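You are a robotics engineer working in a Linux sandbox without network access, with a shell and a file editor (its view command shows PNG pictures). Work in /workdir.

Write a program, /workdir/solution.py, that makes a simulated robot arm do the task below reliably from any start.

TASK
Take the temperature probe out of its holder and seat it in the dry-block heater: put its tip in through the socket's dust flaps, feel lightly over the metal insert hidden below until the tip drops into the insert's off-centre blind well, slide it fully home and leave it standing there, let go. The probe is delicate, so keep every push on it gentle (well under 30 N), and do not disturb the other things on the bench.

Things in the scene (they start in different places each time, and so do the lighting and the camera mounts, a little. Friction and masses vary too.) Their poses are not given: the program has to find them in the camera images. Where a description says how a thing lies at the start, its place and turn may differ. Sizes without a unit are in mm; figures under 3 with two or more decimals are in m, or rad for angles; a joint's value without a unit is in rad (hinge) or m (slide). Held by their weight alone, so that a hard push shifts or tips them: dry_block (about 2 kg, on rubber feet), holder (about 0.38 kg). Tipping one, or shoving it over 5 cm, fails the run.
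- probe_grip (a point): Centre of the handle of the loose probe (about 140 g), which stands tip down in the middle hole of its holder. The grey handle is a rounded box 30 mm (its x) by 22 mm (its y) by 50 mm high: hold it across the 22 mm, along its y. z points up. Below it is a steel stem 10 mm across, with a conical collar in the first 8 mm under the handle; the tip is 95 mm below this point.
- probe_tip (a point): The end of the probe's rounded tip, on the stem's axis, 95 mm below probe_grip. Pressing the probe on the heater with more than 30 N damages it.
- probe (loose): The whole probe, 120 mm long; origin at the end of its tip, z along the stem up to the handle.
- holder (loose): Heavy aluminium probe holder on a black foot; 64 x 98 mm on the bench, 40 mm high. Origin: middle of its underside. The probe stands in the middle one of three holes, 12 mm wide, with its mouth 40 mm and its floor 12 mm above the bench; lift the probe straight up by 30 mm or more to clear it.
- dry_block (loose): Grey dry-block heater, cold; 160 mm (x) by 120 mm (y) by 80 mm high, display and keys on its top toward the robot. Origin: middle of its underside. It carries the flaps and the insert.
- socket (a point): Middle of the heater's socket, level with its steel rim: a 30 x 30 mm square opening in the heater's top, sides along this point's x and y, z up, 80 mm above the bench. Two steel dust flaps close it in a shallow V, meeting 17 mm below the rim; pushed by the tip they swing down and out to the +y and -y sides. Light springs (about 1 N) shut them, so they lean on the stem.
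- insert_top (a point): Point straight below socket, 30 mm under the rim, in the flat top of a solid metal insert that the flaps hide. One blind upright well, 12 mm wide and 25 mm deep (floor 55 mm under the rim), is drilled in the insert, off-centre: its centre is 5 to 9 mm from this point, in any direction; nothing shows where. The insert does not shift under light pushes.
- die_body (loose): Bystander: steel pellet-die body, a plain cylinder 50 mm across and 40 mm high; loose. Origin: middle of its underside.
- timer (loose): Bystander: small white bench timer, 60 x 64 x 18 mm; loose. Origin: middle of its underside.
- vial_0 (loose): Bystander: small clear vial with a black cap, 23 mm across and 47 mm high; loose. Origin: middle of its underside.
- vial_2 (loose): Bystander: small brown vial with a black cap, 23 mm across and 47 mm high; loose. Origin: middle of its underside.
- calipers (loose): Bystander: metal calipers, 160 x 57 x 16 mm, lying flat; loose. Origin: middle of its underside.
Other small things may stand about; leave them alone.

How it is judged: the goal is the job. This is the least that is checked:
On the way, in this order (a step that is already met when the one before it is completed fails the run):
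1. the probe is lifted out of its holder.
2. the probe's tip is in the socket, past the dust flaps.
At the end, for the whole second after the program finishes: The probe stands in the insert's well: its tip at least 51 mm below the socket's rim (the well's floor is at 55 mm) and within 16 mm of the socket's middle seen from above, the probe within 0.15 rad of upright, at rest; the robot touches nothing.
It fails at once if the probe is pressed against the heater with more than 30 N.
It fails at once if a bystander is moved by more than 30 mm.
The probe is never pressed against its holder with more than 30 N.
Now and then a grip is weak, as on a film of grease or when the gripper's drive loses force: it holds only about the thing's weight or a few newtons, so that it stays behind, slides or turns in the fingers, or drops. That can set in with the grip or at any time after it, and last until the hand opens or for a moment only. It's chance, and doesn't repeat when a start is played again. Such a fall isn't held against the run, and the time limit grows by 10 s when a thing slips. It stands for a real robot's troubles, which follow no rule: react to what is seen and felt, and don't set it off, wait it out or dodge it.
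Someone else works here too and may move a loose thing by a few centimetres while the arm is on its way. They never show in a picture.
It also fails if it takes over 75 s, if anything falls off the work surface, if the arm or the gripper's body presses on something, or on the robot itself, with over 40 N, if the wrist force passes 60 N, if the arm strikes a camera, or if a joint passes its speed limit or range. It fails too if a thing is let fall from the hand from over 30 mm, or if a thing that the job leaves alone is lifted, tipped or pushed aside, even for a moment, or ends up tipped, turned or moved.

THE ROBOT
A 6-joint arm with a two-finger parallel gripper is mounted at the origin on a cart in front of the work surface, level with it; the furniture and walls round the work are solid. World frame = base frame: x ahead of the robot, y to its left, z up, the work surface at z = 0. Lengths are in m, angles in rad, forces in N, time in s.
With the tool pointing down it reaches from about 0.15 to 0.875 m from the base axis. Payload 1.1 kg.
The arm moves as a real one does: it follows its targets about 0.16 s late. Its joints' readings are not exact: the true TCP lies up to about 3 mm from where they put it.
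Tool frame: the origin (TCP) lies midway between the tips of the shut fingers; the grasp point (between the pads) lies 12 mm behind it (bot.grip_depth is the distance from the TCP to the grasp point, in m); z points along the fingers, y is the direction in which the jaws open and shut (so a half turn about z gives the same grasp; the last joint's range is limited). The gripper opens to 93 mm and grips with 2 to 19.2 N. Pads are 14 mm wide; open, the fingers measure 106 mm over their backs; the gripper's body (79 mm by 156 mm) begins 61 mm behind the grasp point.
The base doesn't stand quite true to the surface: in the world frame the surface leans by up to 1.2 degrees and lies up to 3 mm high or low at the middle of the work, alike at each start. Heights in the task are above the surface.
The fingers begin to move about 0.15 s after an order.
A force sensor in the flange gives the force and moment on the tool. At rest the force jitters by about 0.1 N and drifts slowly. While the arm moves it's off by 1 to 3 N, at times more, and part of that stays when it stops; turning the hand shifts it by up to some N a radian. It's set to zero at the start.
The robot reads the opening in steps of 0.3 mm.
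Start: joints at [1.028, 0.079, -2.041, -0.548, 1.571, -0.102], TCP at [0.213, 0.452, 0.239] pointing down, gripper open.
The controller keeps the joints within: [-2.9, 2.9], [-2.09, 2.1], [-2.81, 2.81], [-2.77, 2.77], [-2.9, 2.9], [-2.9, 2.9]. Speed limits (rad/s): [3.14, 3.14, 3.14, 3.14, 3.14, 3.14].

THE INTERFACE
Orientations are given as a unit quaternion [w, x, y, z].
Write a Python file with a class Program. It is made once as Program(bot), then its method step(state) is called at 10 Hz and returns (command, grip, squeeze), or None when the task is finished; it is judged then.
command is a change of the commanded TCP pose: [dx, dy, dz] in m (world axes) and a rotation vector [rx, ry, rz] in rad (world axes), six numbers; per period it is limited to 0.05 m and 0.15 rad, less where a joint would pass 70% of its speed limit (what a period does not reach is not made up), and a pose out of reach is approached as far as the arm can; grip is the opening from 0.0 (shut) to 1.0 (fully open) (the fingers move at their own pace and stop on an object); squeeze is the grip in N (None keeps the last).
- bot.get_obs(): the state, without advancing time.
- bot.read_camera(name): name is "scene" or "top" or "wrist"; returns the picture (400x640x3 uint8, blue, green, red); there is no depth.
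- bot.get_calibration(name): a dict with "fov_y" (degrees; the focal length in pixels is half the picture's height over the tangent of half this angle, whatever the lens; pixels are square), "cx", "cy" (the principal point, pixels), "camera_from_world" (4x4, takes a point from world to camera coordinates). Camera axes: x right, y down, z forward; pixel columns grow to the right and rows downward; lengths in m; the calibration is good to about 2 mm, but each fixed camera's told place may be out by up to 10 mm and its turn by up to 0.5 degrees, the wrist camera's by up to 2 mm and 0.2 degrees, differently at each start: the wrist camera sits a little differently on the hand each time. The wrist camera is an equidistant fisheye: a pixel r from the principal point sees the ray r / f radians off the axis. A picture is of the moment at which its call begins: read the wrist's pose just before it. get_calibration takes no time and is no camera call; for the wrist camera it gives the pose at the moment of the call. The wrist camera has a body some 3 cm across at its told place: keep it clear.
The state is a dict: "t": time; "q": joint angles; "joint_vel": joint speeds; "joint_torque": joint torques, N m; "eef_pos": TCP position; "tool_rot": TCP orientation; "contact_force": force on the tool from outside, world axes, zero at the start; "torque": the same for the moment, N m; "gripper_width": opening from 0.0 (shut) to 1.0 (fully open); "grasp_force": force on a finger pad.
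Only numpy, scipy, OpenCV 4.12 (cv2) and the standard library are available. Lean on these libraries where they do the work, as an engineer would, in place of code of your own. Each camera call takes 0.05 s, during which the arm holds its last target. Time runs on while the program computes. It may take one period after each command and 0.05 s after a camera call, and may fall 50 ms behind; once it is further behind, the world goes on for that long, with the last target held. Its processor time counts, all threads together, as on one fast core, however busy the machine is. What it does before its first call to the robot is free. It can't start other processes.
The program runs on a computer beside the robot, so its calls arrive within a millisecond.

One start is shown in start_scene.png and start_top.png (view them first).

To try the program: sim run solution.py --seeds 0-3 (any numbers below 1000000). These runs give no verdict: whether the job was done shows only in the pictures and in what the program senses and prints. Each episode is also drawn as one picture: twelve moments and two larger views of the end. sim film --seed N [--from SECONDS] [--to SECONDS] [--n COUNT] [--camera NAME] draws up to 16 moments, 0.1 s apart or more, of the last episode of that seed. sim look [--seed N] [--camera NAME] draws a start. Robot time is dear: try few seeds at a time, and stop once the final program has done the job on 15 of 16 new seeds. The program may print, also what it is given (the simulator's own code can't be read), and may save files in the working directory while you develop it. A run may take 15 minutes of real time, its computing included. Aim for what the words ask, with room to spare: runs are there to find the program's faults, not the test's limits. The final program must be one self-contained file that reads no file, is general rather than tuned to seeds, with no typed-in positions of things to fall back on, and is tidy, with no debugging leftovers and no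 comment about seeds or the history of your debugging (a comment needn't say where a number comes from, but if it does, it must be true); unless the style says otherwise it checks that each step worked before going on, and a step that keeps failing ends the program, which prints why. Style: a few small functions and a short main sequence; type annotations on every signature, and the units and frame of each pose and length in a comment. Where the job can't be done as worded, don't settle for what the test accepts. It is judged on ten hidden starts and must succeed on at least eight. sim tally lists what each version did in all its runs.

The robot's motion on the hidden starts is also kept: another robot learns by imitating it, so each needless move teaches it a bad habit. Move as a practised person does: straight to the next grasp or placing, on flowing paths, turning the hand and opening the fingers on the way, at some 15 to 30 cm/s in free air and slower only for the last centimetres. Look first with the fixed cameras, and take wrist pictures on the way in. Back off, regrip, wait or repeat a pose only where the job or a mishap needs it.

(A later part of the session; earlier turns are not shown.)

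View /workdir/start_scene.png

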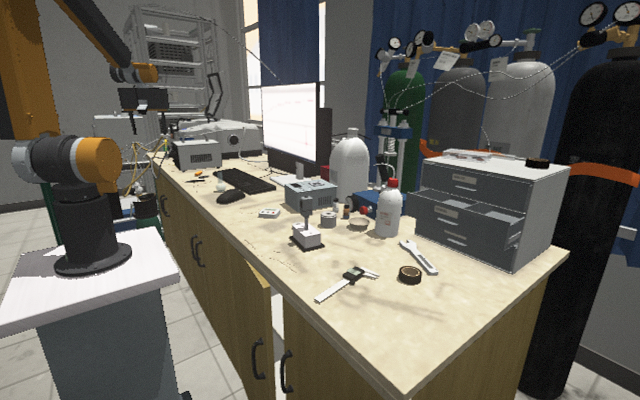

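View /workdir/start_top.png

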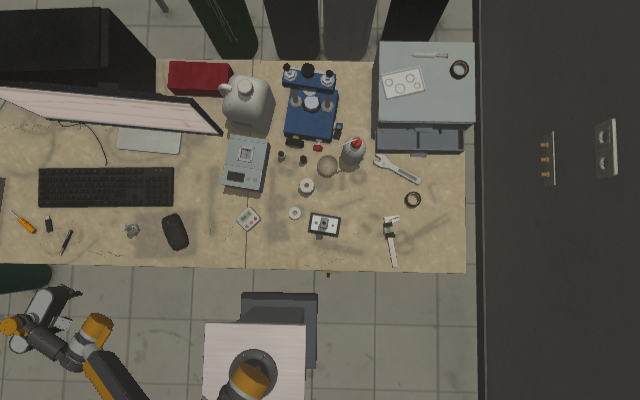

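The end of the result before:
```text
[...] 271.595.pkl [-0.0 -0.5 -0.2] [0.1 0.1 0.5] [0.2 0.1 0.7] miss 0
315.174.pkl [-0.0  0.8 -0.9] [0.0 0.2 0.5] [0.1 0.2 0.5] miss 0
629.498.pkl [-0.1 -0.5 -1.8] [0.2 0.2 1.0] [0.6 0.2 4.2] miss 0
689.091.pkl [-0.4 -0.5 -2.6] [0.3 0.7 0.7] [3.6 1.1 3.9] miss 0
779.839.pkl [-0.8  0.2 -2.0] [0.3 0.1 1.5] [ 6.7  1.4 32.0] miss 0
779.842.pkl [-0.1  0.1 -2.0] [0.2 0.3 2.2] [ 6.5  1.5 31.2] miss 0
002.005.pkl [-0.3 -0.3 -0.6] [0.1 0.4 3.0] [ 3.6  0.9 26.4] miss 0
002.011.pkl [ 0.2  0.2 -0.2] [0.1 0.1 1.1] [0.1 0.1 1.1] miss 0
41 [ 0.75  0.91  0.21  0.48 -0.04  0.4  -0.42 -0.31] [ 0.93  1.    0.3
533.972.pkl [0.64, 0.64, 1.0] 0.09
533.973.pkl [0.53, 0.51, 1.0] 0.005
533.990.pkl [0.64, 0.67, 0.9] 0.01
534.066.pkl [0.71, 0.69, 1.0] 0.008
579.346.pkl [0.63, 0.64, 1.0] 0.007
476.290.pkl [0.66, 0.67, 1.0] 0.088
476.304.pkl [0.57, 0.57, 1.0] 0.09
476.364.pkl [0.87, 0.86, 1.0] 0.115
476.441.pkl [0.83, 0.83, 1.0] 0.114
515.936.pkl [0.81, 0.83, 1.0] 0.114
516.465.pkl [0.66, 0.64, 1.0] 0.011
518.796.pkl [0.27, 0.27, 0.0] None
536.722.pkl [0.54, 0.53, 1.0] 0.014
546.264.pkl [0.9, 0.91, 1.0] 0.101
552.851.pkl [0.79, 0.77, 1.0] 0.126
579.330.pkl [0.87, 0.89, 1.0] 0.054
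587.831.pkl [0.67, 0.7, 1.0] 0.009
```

```bash
cd /workdir && awk 'length>120' solution.py; wc -l solution.py; cat solution.py
```

```text
846 solution.py
"""Move the temperature probe from its holder into the hidden well of the dry-block heater.

Lengths are in m, angles in rad, forces in N. Poses and vectors are in the world frame unless a
comment names another one. The frames of the things:
  heater: origin in the middle of the socket at rim level, z up, the display toward -x;
  holder: origin in the mouth of the middle hole, z up, the row of holes along y;
  probe:  origin at the end of the tip, z along the stem, y across the handle's 22 mm.
"""
from __future__ import annotations

from collections import deque
from dataclasses import dataclass
from typing import Any, Callable, Generator, Iterator

import cv2
import numpy as np
from scipy.optimize import least_squares
from scipy.spatial.transform import Rotation

Array = np.ndarray
Order = tuple[Array, float, float]  # TCP change (m, rad; world axes), opening (0..1), squeeze (N)
Steps = Generator[Order, None, Any]

UP = np.array([0.0, 0.0, 1.0])
ZERO = np.zeros(3)
PERIOD = 0.1  # s
STROKE = 0.093  # m, the gripper's full opening
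SQUEEZE = 19.0  # N

PROBE_LENGTH = 0.120  # m
HANDLE_WIDTH = 0.022  # m, along the probe's y
HOLDER_HEIGHT = 0.040  # m above the bench
HOLE_DEPTH = 0.028  # m below the holder's mouth
RIM_HEIGHT = 0.080  # m above the bench
STEM_PLAY = 0.010  # m the stem can move from the socket's middle before it meets a wall
FLAP_DEPTH = 0.017  # m below the rim
INSERT_DEPTH = 0.030  # m below the rim
WELL_DEPTH = 0.025  # m below the insert's top

WORK_AREA = np.array([[0.28, 0.82], [-0.62, 0.42]])  # m, the x and y ranges that are searched
GRIP_HEIGHT = 0.088  # m above the tip, along the probe
PAD_MIDDLE = 0.019  # m behind the TCP: the probe turns about this point when it gives way
LEAN = 0.5  # rad: the hand leans toward the robot, keeping its camera off the tall things behind the heater
APPROACH_OPENING = 0.058  # m
CARRY_HEIGHT = 0.025  # m, tip above the rim
HOVER_DEPTH = 0.025  # m, tip below the rim: past the flaps, short of the insert
FEEL_RADII = (0.0068, 0.0045, 0.0083)  # m, laps of the tip round the socket's middle
FEEL_STEP = 0.0008  # m per period, along a lap
FEEL_FORCE = 3.5  # N
SEAT_FORCE = 6.0  # N
SHIFT_NOISE = np.array([0.0008, 0.002, 0.0045])  # m, probe's axes: smaller shifts seen in the hand are ignored
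WALL_GIVE = 0.0015  # m by which the arm's readings run past a wall before it is felt
SIGHT = 0.22  # m from the TCP, seen from above: the wrist camera is trusted this far
ATTEMPTS = 5


class Trouble(Exception):
    """A step did not work; the message says why."""


class Slip(Trouble):
    """The probe is still between the fingers, but they don't hold it firmly."""


class GiveUp(Exception):
    """The job can't go on; the message says why."""


# ---------------------------------------------------------------- geometry

@dataclass
class Pose:
    """A frame's origin (m) and orientation in its parent frame."""
    pos: Array
    rot: Rotation

    def __mul__(self, other: Pose) -> Pose:
        return Pose(self.apply(other.pos), self.rot * other.rot)

    def apply(self, points: Array) -> Array:
        return self.rot.apply(points) + self.pos

    def inv(self) -> Pose:
        return Pose(-self.rot.inv().apply(self.pos), self.rot.inv())

    def shifted(self, offset: Array) -> Pose:
        """Moved by offset (m, parent's axes)."""
        return Pose(self.pos + offset, self.rot)

    def advanced(self, length: float) -> Pose:
        """Moved by length (m) along its own z."""
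        return self.shifted(self.rot.apply(length * UP))

    @property
    def yaw(self) -> float:
        """Turn about the vertical (rad), read from the y axis."""
        y = self.rot.apply([0.0, 1.0, 0.0])
        return float(np.arctan2(-y[0], y[1]))


def upright(pos: Array, yaw: float) -> Pose:
    """The level frame at pos (m), turned by yaw (rad)."""
    return Pose(np.array(pos, float), Rotation.from_rotvec(yaw * UP))


def aimed(pose: Pose, axis: Array) -> Pose:
    """The pose tilted about its origin until its z lies along axis (parent's axes)."""
    return Pose(pose.pos, Rotation.align_vectors(axis, pose.rot.apply(UP))[0] * pose.rot)


def limited(vector: Array, size: float) -> Array:
    """The vector, shortened to size (same unit) if it is longer."""
    return vector * min(1.0, size / max(np.linalg.norm(vector), 1e-12))


def apart(a: Pose, b: Pose) -> float:
    """Distance (m) between two origins, seen from above."""
    return float(np.linalg.norm((a.pos - b.pos)[:2]))


# ---------------------------------------------------------------- vision
# A model has one row per edge point: its place (m) and outward normal in the thing's frame,
# and a sign: 1 where the outside is brighter, -1 where it is darker, 0 where it may be either.

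def box(centre: tuple[float, float, float], size: tuple[float, float], sign: int, step: float,
        corner: float = 0.002) -> Array:
    """Edge points about step apart on a level rectangle, short of its corners (all in m, thing's frame)."""
    rows = []
    for axis in (0, 1):
        half = size[1 - axis] / 2 - corner
        for along in np.linspace(-half, half, max(2, round(2 * half / step) + 1)):
            for side in (-1, 1):
                normal, tangent = side * np.eye(3)[axis], np.eye(3)[1 - axis]
                rows.append([*(centre + normal * size[axis] / 2 + tangent * along), *normal, sign])
    return np.array(rows)


def dark_disc(radius: float, count: int) -> Array:
    """Edge points of a dark level disc (radius in m) at the thing's origin."""
    turn = np.arange(count) * 2 * np.pi / count
    normals = np.c_[np.cos(turn), np.sin(turn), np.zeros(count)]
    return np.c_[radius * normals, normals, np.ones(count)]


HEATER = np.vstack([box((-0.025, 0, -0.002), (0.160, 0.120), 0, 0.012),  # top
                    box((0, 0, 0), (0.046, 0.046), 0, 0.006),  # rim
                    box((0, 0, 0), (0.030, 0.030), 0, 0.008),  # opening
                    box((-0.075, 0.020, -0.002), (0.028, 0.052), 1, 0.006)])  # display
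HOLDER = np.vstack([box((0, 0, -0.035), (0.064, 0.098), 1, 0.007),  # black foot
                    box((0, 0, 0), (0.046, 0.080), -1, 0.007)])  # bright top
DISC = dark_disc(0.0048, 40)  # on the handle's top; origin in its middle, the probe's axes
HANDLE_TOP = np.vstack([DISC[::2], box((0, 0, -0.003), (0.0292, 0.0214), 0, 0.0015, 0.004)])


class View:
    """A picture and the camera that took it; for the wrist camera also the TCP pose and finger gap (m) just then."""

    def __init__(self, image: Array, calibration: dict[str, Any], tcp: Pose | None = None, gap: float = 0.0) -> None:
        self.image = image.astype(np.float32)
        self.from_world = np.asarray(calibration["camera_from_world"])
        self.eye = np.linalg.inv(self.from_world)[:3, 3]  # m, the camera's place
        self.focal = image.shape[0] / 2 / np.tan(np.radians(calibration["fov_y"]) / 2)  # pixels
        self.centre = np.array([calibration["cx"], calibration["cy"]])  # pixels
        self.tcp, self.gap = tcp, gap

    def project(self, points: Array) -> Array:
        """Pixels of points (m, world)."""
        p = points @ self.from_world[:3, :3].T + self.from_world[:3, 3]
        off_axis = np.hypot(p[..., 0], p[..., 1]) + 1e-12
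        scale = np.arctan2(off_axis, p[..., 2]) / off_axis if self.tcp else 1 / p[..., 2]
        return self.centre + self.focal * scale[..., None] * p[..., :2]

    def shows(self, points: Array) -> Array:
        """Which points (m, world) are in the picture and not behind the hand or the handle in it."""
        pixels = self.project(points)
        inside = np.all((pixels > 3) & (pixels < np.array(self.image.shape[1::-1]) - 3), 1)
        if not self.tcp:
            return inside
        eye = self.tcp.inv().apply(self.eye)  # m, TCP's frame, as is all below
        rays = self.tcp.inv().apply(points) - eye
        at_body, at_pads = (eye + rays * (z - eye[2]) / rays[:, 2:] for z in (-0.065, -0.02))
        beyond_pad = np.abs(at_pads[:, 1]) - self.gap / 2
        fingers = (at_pads[:, 0] < 0.018) & (beyond_pad > 0) & (beyond_pad < 0.014)
        handle = (at_pads[:, 0] < 0.025) & (beyond_pad < 0.002) & (self.gap < 0.035)
        body = at_body[:, 0] < np.where(np.abs(at_body[:, 1]) < self.gap / 2 + 0.05, 0.009, -0.011)
        return inside & ~body & ~fingers & ~handle

    def sample(self, pixels: Array) -> Array:
        """Colours at a grid of pixels."""
        return cv2.remap(self.image, pixels.astype(np.float32), None, cv2.INTER_LINEAR,
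                         borderMode=cv2.BORDER_REPLICATE)


def edge_maps(view: View, xs: Array, ys: Array, z: float, past_hand: bool) -> Array:
    """Edge evidence (0..1) on a level grid (m, world), indexed by sign, one of 24 normals, x and y."""
    plane = np.stack(np.broadcast_arrays(xs[:, None], ys[None, :], z), -1)
    shade = cv2.GaussianBlur(np.log(view.sample(view.project(plane)) + 12), (0, 0), 0.7)
    gx, gy = (cv2.Sobel(shade, cv2.CV_32F, *order, scale=1 / 8) for order in ((0, 1), (1, 0)))
    strongest = np.argmax(gx * gx + gy * gy, -1)[..., None]
    gx, gy = (np.take_along_axis(g, strongest, -1)[..., 0] for g in (gx, gy))
    size = np.hypot(gx, gy) + 1e-6
    turns = (np.arange(24) * np.pi / 12).astype(np.float32)[:, None, None]
    along = np.maximum(np.cos(turns) * (gx / size) + np.sin(turns) * (gy / size), 0)
    rising = np.square(np.square(along)) * (size / (size + 0.04))
    falling = np.roll(rising, 12, 0)
    maps = np.stack([rising + falling, rising, falling])
    if past_hand:  # hidden places speak neither for nor against an edge
        maps = np.where(view.shows(plane.reshape(-1, 3)).reshape(size.shape), maps, np.float32(0.3))
    return maps


def search(view: View, model: Array, guess: Pose, reach: float | Array, turn: float, cell: float,
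           past_hand: bool = False) -> Pose:
    """Best level pose within reach (m, along x and y) and turn (rad) of guess, on a grid of cell (m).

    With past_hand, the edges of the hand and of the handle in it don't count.
    """
    radius = np.hypot(model[:, 0], model[:, 1]).max()
    margin = int(radius / cell) + 1  # cells
    nx, ny = (np.broadcast_to(reach, 2) / cell).astype(int)
    xs, ys = (middle + cell * np.arange(-n - margin, n + margin + 1) for middle, n in zip(guess.pos, (nx, ny)))
    yaws = guess.yaw + np.linspace(-turn, turn, 2 * int(turn * radius / (2 * cell)) + 3)
    heights, layers = np.unique(model[:, 2], return_inverse=True)
    maps = [edge_maps(view, xs, ys, guess.pos[2] + z, past_hand) for z in heights]
    scores = np.zeros((len(yaws), 2 * nx + 1, 2 * ny + 1), np.float32)
    for score, yaw in zip(scores, yaws):
        cells = np.rint(upright(ZERO, yaw).apply(model[:, :3]) / cell).astype(int) + margin
        normals = np.rint((np.arctan2(model[:, 4], model[:, 3]) + yaw) * 12 / np.pi).astype(int) % 24
        for layer, sign, normal, (i, j, _) in zip(layers, model[:, 6].astype(int), normals, cells.tolist()):
            score += maps[layer][sign, normal, i:i + 2 * nx + 1, j:j + 2 * ny + 1]
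    k, i, j = np.unravel_index(scores.argmax(), scores.shape)
    return upright([xs[i + margin], ys[j + margin], guess.pos[2]], yaws[k])


def snap_edges(view: View, model: Array, pose: Pose, width: float) -> tuple[Array, Array, Array]:
    """Picture edges within width (pixels) of the model's points: their pixels, normals, and which were found."""
    pixels = view.project(pose.apply(model[:, :3]))
    tangent = view.project(pose.apply(model[:, :3] + 1e-4 * np.cross(UP, model[:, 3:6]))) - pixels
    tangent /= np.linalg.norm(tangent, axis=1, keepdims=True)
    across = np.c_[-tangent[:, 1], tangent[:, 0]]
    steps = np.arange(-width - 1, width + 1.1, 0.5)
    strip = pixels[:, None] + steps[None, :, None] * across[:, None]
    profile = sum(view.sample(strip + side * tangent[:, None]) for side in (-1, 0, 1)) / 3
    slope = profile[:, 4:] - profile[:, :-4]
    strength = np.linalg.norm(slope, axis=2) * (slope.sum(2) * model[:, 6:] >= 0)
    steps, rows = steps[2:-2], np.arange(len(model))
    peak = np.argmax(strength * np.exp(-0.5 * (steps / width) ** 2), 1).clip(1, len(steps) - 2)
    before, top, after = (strength[rows, peak + k] for k in (-1, 0, 1))
    shift = steps[peak] + 0.25 * ((after - before) / np.maximum(2 * top - before - after, 1e-3)).clip(-2, 2)
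    found = (top > 6 + 0.05 * profile.mean((1, 2))) & (top > 0.9 * np.maximum(before, after))
    return pixels + shift[:, None] * across, across, found


def refine(view: View, model: Array, start: Pose, height_known: bool = False) -> tuple[Pose, float]:
    """Fit place and turn to the picture's edges; returns the pose and the share of edge points that agree."""
    def placed(change: Array) -> Pose:
        rise = 0.0 if height_known else change[2]
        return Pose(start.pos + [change[0], change[1], rise], start.rot * Rotation.from_rotvec(change[3] * UP))

    def misfit(change: Array) -> Array:
        gaps = np.sum((view.project(placed(change).apply(model[:, :3])) - edges) * across, 1)  # pixels
        return np.r_[gaps[found], change[2] / 0.01]

    change = np.zeros(4)  # x, y, z (m, world), turn about the thing's z (rad)
    for width in (4.0, 2.5, 2.0):
        edges, across, found = snap_edges(view, model, placed(change), width)
        fit = least_squares(misfit, change, loss="cauchy", f_scale=width / 4,
                            x_scale=[1e-3, 1e-3, 1e-3, 0.02], max_nfev=6)
        change = fit.x
    return placed(change), float(np.sum(np.abs(fit.fun[:-1]) < 1.0)) / len(model)


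def find_on_bench(view: View, model: Array, height: float, name: str) -> Pose:
    """The pose of the thing whose origin is height (m) above the bench, anywhere in the working area."""
    middle = upright([*WORK_AREA.mean(1), height], 0.0)
    rough = search(view, model, middle, np.ptp(WORK_AREA, axis=1) / 2, np.pi / 2, 0.003)
    pose, agreement = refine(view, model, rough, height_known=True)
    if agreement < 0.6:
        raise GiveUp(f"the top camera does not show the {name}")
    return pose


def track(view: View, model: Array, last: Pose) -> Pose | None:
    """The heater's or holder's pose, allowing for its having been moved from last; None if it isn't seen well."""
    def fit(start: Pose) -> tuple[Pose, float]:
        shown = view.shows(start.apply(model[:, :3]))
        pose, agreement = refine(view, model[shown], start) if shown.mean() > 0.15 else (start, 0.0)
        return pose, agreement if abs(pose.pos[2] - last.pos[2]) < 0.012 else 0.0

    if apart(view.tcp, last) > SIGHT:
        return None
    pose, agreement = fit(last)
    if agreement < 0.8:
        rival, rival_agreement = fit(search(view, model, last, 0.07, 0.45, 0.002, past_hand=True))
        if rival_agreement > agreement + (0.1 if apart(rival, pose) > 0.005 else 0.0):
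            pose, agreement = rival, rival_agreement
    return pose if agreement > 0.6 else None


def find_standing(view: View, probe: Pose, pivot: float, reach: float) -> Pose | None:
< truncated lines 302-508 >
...closed (m)."""
        return float(np.linalg.norm(self.held.pos - self.gripped.pos))

    def watch_lift(self) -> None:
        self.look_at_grip()
        if self.slipped() > 0.006 or not self.arm.firm:
            raise Slip("the probe slides in the fingers as it is lifted")

    def watch_carry(self) -> None:
        view = self.look_at_grip()
        self.heater = track(view, HEATER, self.heater) or self.heater

    def watch_contact(self) -> None:
        before = self.held
        self.look_at_grip()
        if self.held is not before and self.slipped() > 0.004:
            raise Slip("the probe gives way in the fingers")


# ---------------------------------------------------------------- the steps of the job

def loosen(arm: Arm) -> Steps:
    """Take the pads off the handle, too briefly for the probe to topple; a little longer if once was not enough."""
    arm.opening = HANDLE_WIDTH + 0.012
    yield from arm.wait(2 if arm.has_loosened else 1)
    arm.has_loosened = True


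def close_on_handle(arm: Arm, bench: Bench) -> Steps:
    """Shut the fingers on the loose probe, afresh if they close weakly, and measure how it sits in them."""
    for again in range(3):
        if again:
            yield from loosen(arm)
        arm.opening = 0.0
        yield from arm.wait(3)
        for _ in range(6):
            before = arm.width
            yield from arm.wait(1)
            if abs(arm.width - before) < 0.001:
                break
        if arm.firm or arm.width < HANDLE_WIDTH / 2:
            break
    top = find_handle(arm.view(), bench.loose)
    if abs(arm.width - HANDLE_WIDTH) > (0.001 if top is None else 0.005):
        raise Trouble("the fingers did not close on the handle")
    top = bench.loose.advanced(PROBE_LENGTH).pos if top is None else top
    bench.set_held(top, top - bench.loose.pos)
    bench.accept_hold()


def pick(arm: Arm, bench: Bench) -> Steps:
    """Come down along the standing probe's axis and grip its handle."""
    def above(height: float) -> Callable[[], Pose]:
        """The TCP pose height (m) short of the grasp, along the probe's axis."""
        return lambda: bench.loose.advanced(height) * arm.grasp

    def on_the_way() -> Pose:
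        """The hovering pose, led outward while it is far off, so that the elbow doesn't fold to its limit."""
        hover = above(0.09)()
        return hover.shifted(np.array([0.6, 0.0, 0.0]) * max(0.0, apart(hover, arm.target) - 0.25))

    def look_closely() -> None:
        bench.look_at_probe()
        if apart(bench.loose, aimed_at) > 0.01 or apart(arm.tcp, arm.target) > 0.02:
            raise Trouble("the hand is no longer over the probe")

    arm.opening, bench.seen = APPROACH_OPENING, False
    yield from arm.move(on_the_way, 0.3, bench.look_at_probe, 0.03, 0.15)
    yield from arm.move(above(0.055), 0.15, bench.look_at_probe, 0.008, 0.1)
    if not bench.seen:
        raise Trouble("the wrist camera does not find the probe")
    aimed_at = bench.loose
    yield from arm.move(above(0.0), 0.1, look_closely)
    yield from arm.wait(1)
    yield from close_on_handle(arm, bench)


def carry(arm: Arm, bench: Bench) -> Steps:
    """Lift the probe out along its axis and bring its tip over the socket."""
    lifted = bench.probe.advanced(CARRY_HEIGHT + bench.depth + 0.005)  # the probe, raised above the rim's level
    yield from arm.move(lambda: Pose(lifted.pos + lifted.rot.apply(bench.gripped.inv().pos), arm.target.rot),
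                        0.16, bench.watch_lift, 0.035, 0.16)
    yield from arm.move(lambda: bench.hand_at(CARRY_HEIGHT * UP), 0.25, bench.watch_carry, 0.008, 0.06)


class Touch:
    """Force control of the tip inside the socket."""

    def __init__(self, arm: Arm, bench: Bench) -> None:
        self.arm, self.bench = arm, bench
        self.rest = np.median(arm.forces, 0)  # N, the reading with only the flaps on the stem
        self.last_push = 0.0  # N

    @property
    def force(self) -> Array:
        """Force of the insert on the tip (N)."""
        return self.arm.force - self.rest

    def press(self, wanted: float, sideways: Array, free_step: float = 0.0) -> Steps:
        """One period of pressing with wanted (N) while moving sideways (m); sinks free_step (m) more if untouched."""
        push = self.force[2]
        rise = 1.2e-4 * (push - self.last_push) + 5e-5 * (push - wanted) - (free_step if push < 0.55 * wanted else 0.0)
        self.last_push = push
        if np.linalg.norm(self.force) > 18.0:
            raise Trouble("the probe meets too much resistance")
        if not self.arm.firm:
            raise Slip("the fingers have lost their force")
        yield from self.arm.send(np.array([sideways[0], sideways[1], rise]))
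        if self.arm.since_view >= 4:
            self.bench.watch_contact()

    def give_way(self) -> Array:
        """A step (m) that eases the sideways force on the tip."""
        side = self.force * [1, 1, 0]
        return limited(2e-4 * (side - limited(side, 0.4)), 4e-4)


def laps(start: float) -> Iterator[Array]:
    """Points (m, heater's frame) of the tip's path over the insert, one per period, from the angle start (rad)."""
    angle, radius, lap = 0.0, FEEL_RADII[0], 2.3 * np.pi  # rad, m, rad: each lap overlaps its own start
    while angle < lap * len(FEEL_RADII):
        yield radius * np.array([np.cos(start + angle), np.sin(start + angle), 0.0])
        radius += np.clip(FEEL_RADII[int(angle / lap)] - radius, -FEEL_STEP / 2, FEEL_STEP / 2)
        angle += FEEL_STEP / radius


def nudges(touch: Touch, along: Array) -> Iterator[Array]:
    """Steps (m) that work the tip off the well's edge: by along (m), then across, first the way the edge pushes."""
    length = np.linalg.norm(along)
    step = along / length * 0.0005
    yield from [step] * round(length / 0.0005)
    across = np.cross(UP, step)
    across *= np.copysign(1.0, across @ touch.force)
    yield from [across] * 7 + [-across] * 14


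def enter(arm: Arm, bench: Bench) -> Steps:
    """Lower the tip through the flaps to just above the insert, lining up again if the heater has been moved."""
    def goal() -> Pose:
        if arm.force[2] - np.median(arm.forces, 0)[2] > 5.0:
            raise Trouble("the tip is blocked on its way into the socket")
        tip = arm.target * bench.held
        if tip.pos[2] > bench.heater.pos[2] and apart(tip, bench.heater) > 0.009:
            return bench.hand_at(CARRY_HEIGHT / 2 * UP)
        return bench.hand_at(np.array([FEEL_RADII[0], 0.0, -HOVER_DEPTH]))

    yield from arm.move(goal, 0.06, bench.watch_carry)


def slide_home(touch: Touch, surface: float, edge_steps: Iterator[Array]) -> Steps:
    """Let the tip sink as far as it will, helped by edge_steps (m) while it hangs on the well's edge.

    surface is the insert's depth (m) below the rim, as felt. True if the tip reached the well's floor.
    """
    arm, bench = touch.arm, touch.bench
    deepest, idle, last = bench.depth, 0, bench.depth  # m below the rim, periods without progress, m below the rim
    while idle < 10:
        sunk = bench.depth - surface  # m below the insert's top
        stopped = touch.force[2] > 2.5 and bench.depth - last < 3e-4
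        if sunk > WELL_DEPTH + (-0.004 if stopped else 0.006):
            break
        nudge = next(edge_steps, ZERO) if sunk < 0.002 else ZERO
        idle, last = 0 if nudge is not ZERO else idle + 1, bench.depth
        if last > deepest + 3e-4:
            deepest, idle = last, 0
        ordered = sunk + arm.tcp.pos[2] - arm.target.pos[2]  # m below the insert's top
        clear = sunk > 0.003 and ordered < WELL_DEPTH - 0.003
        yield from touch.press(SEAT_FORCE, touch.give_way() + nudge, 0.002 if clear else 0.0003)
    bench.watch_contact()
    return bench.depth > INSERT_DEPTH + WELL_DEPTH - 0.006


def seat(arm: Arm, bench: Bench) -> Steps:
    """Touch down on the insert, feel round it until the tip dips, and slide it home."""
    touch = Touch(arm, bench)
    while touch.force[2] < 2.0:
        if bench.in_well():
            if (yield from slide_home(touch, INSERT_DEPTH, iter(()))):
                return
            raise Trouble("the probe sticks short of the well's floor")
        yield from touch.press(FEEL_FORCE, ZERO, 0.0004)
    x, y, _ = bench.heater.inv().apply(bench.probe.pos)  # m, heater's frame
    landing = bench.probe.pos  # m
    depths: deque[float] = deque(maxlen=12)  # m below the rim, in the latest periods
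    misses = 0
    for count, point in enumerate(laps(np.arctan2(y, x))):
        depths.append(bench.depth)
        tip = (arm.target * bench.held).pos  # m, as ordered
        ahead = (bench.heater.apply(point) - tip) * [1, 1, 0]  # m
        if len(depths) > 3 and depths[-1] > min(depths) + 0.0005:  # the tip dips
            edge_steps = nudges(touch, ahead * 0.0015 / np.linalg.norm(ahead))
        elif 3 < count < 14 and depths[-1] < max(depths) - 0.0005:  # it climbs: it landed on the well's edge
            edge_steps = nudges(touch, (landing - tip) * [1, 1, 0])
        elif len(depths) > 3 and np.linalg.norm(touch.force[:2]) > 5.0:  # it is caught
            edge_steps = iter(())
        else:
            yield from touch.press(FEEL_FORCE, limited(ahead, 1.5 * FEEL_STEP))
            continue
        if (yield from slide_home(touch, min(depths), edge_steps)):
            return
        depths.clear()
        misses += 1
        if misses == 3:
            break
    raise Trouble("the tip found no well")


def let_go(arm: Arm, bench: Bench) -> Steps:
    """Open the fingers, draw the hand up clear of the handle, and see that the probe stands in the well."""
    bench.release()
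    arm.opening = APPROACH_OPENING
    yield from arm.send(0.001 * UP)
    yield from arm.wait(2)
    clear = arm.target.shifted(0.07 * UP)  # TCP pose
    yield from arm.move(lambda: clear, 0.15)
    probe = find_standing(arm.view(), bench.loose, 0.0, 0.025)
    tilt = np.arccos(min(probe.rot.apply(UP)[2], 1.0)) if probe else np.pi  # rad
    if tilt > 0.15:
        raise Trouble("the probe does not stand upright in the well")
    print(f"The probe is seated: its tip is {bench.depth * 1000:.0f} mm below the rim and it leans {tilt:.2f} rad.")


def regrip(arm: Arm, bench: Bench) -> Steps:
    """Stand the probe up on its tip in the socket and take a fresh hold."""
    tip = bench.probe.pos - max(0.0, INSERT_DEPTH - 0.001 - bench.depth) * UP  # m, lowered to the insert if above it
    straight = upright(tip, 0.0) * bench.held.inv()  # TCP pose
    yield from arm.move(lambda: straight, 0.04)
    yield from arm.wait(2)
    bench.look_at_grip()
    bench.release()
    yield from loosen(arm)
    yield from close_on_handle(arm, bench)


def hover(arm: Arm, bench: Bench, x: float) -> Steps:
    """Rest with the probe upright in the socket, its tip off the insert at x (m, heater's frame)."""
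    raised = upright([*bench.probe.pos[:2], bench.heater.pos[2] - HOVER_DEPTH], 0.0) * bench.held.inv()  # TCP pose
    yield from arm.move(lambda: raised, 0.04, None, 0.001, 0.02)
    yield from arm.move(lambda: bench.hand_at(np.array([x, 0.0, -HOVER_DEPTH])), 0.02)
    yield from arm.wait(4)


def find_stem(arm: Arm, bench: Bench) -> Steps:
    """Learn how the probe leans in the hand by touching the socket's near wall with its stem."""
    yield from hover(arm, bench, -0.002)
    inward = bench.heater.rot.apply([1.0, 0.0, 0.0])
    rest = np.median(list(arm.forces)[-3:], 0)  # N
    for _ in range(40):
        if (arm.force - rest) @ inward > 2.0:
            break
        yield from arm.send(-0.0006 * inward)
        if arm.since_view >= 4:
            bench.watch_contact()
    else:
        raise Slip("the stem meets no firm wall")
    top = find_handle(arm.view(), bench.probe)  # m
    if top is None:
        raise Trouble("the handle is not to be seen in the fingers")
    at_rim = bench.probe.advanced(bench.depth).pos  # m, the stem as believed
    at_rim = at_rim - (STEM_PLAY + WALL_GIVE + inward @ (at_rim - bench.heater.pos)) * inward
    bench.set_held(top, top - at_rim)
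    bench.accept_hold()
    yield from hover(arm, bench, -FEEL_RADII[0])


def put_back(arm: Arm, bench: Bench) -> Steps:
    """Lower a probe that slid during the lift into its hole again, and give it up once it is well inside."""
    rest = arm.force  # N
    floor = bench.holder.advanced(0.004 - HOLE_DEPTH).pos  # m, where the tip is to stop
    down = -bench.loose.rot.apply(UP)
    while (arm.target * bench.held).pos[2] > floor[2] and np.linalg.norm(arm.force - rest) < 3.0:
        yield from arm.send(0.0015 * down)
        if arm.since_view >= 3:
            bench.look_at_grip()
    yield from arm.halt()
    if bench.probe.pos[2] < bench.holder.pos[2] - 0.008:
        bench.release()
    else:
        bench.accept_hold()


def back_off(arm: Arm, bench: Bench) -> Steps:
    """Open the fingers and rise clear of the loose probe."""
    arm.opening = APPROACH_OPENING
    yield from arm.wait(3)
    arm.target = arm.tcp
    rise = np.clip(bench.loose.pos[2] + GRIP_HEIGHT + 0.06 - arm.target.pos[2], 0, 0.06)  # m
    clear = arm.target.shifted(rise * UP)  # TCP pose
    yield from arm.move(lambda: clear, 0.15, None, 0.01, 0.05)


def recover(arm: Arm, bench: Bench, trouble: Trouble) -> Steps:
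    """Come to rest after a mishap; end with a sound hold on the probe, or with the open hand clear of it."""
    if bench.in_socket() or not isinstance(trouble, Slip):
        yield from arm.halt()
    yield from arm.wait(3)
    if isinstance(trouble, Slip):
        bench.look_at_grip()
        yield from (regrip if bench.in_socket() else put_back)(arm, bench)
    if not bench.held:
        yield from back_off(arm, bench)
    elif bench.in_socket() and not bench.in_well():
        yield from find_stem(arm, bench)


def job(arm: Arm) -> Steps:
    """The main sequence; after a mishap it goes on from wherever the probe then is."""
    bench = Bench(arm)
    trouble = None
    for _ in range(ATTEMPTS):
        try:
            if trouble:
                yield from recover(arm, bench, trouble)
            if not bench.held:
                yield from pick(arm, bench)
            if not bench.in_socket():
                yield from carry(arm, bench)
                yield from enter(arm, bench)
            yield from seat(arm, bench)
            yield from let_go(arm, bench)
            return
        except Trouble as error:
            trouble = error
            print(f"At {arm.state['t']:.1f} s: {trouble}.")
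    raise GiveUp(f"{ATTEMPTS} attempts failed, the last because {trouble}")


class Program:
    def __init__(self, bot: Any) -> None:
        cv2.setNumThreads(1)
        self.arm = Arm(bot)
        self.steps = job(self.arm)

    def step(self, state: dict[str, Any]) -> Order | None:
        self.arm.state = state
        try:
            return next(self.steps, None)
        except GiveUp as reason:
            print(f"Stopping: {reason}.")
            return None
```

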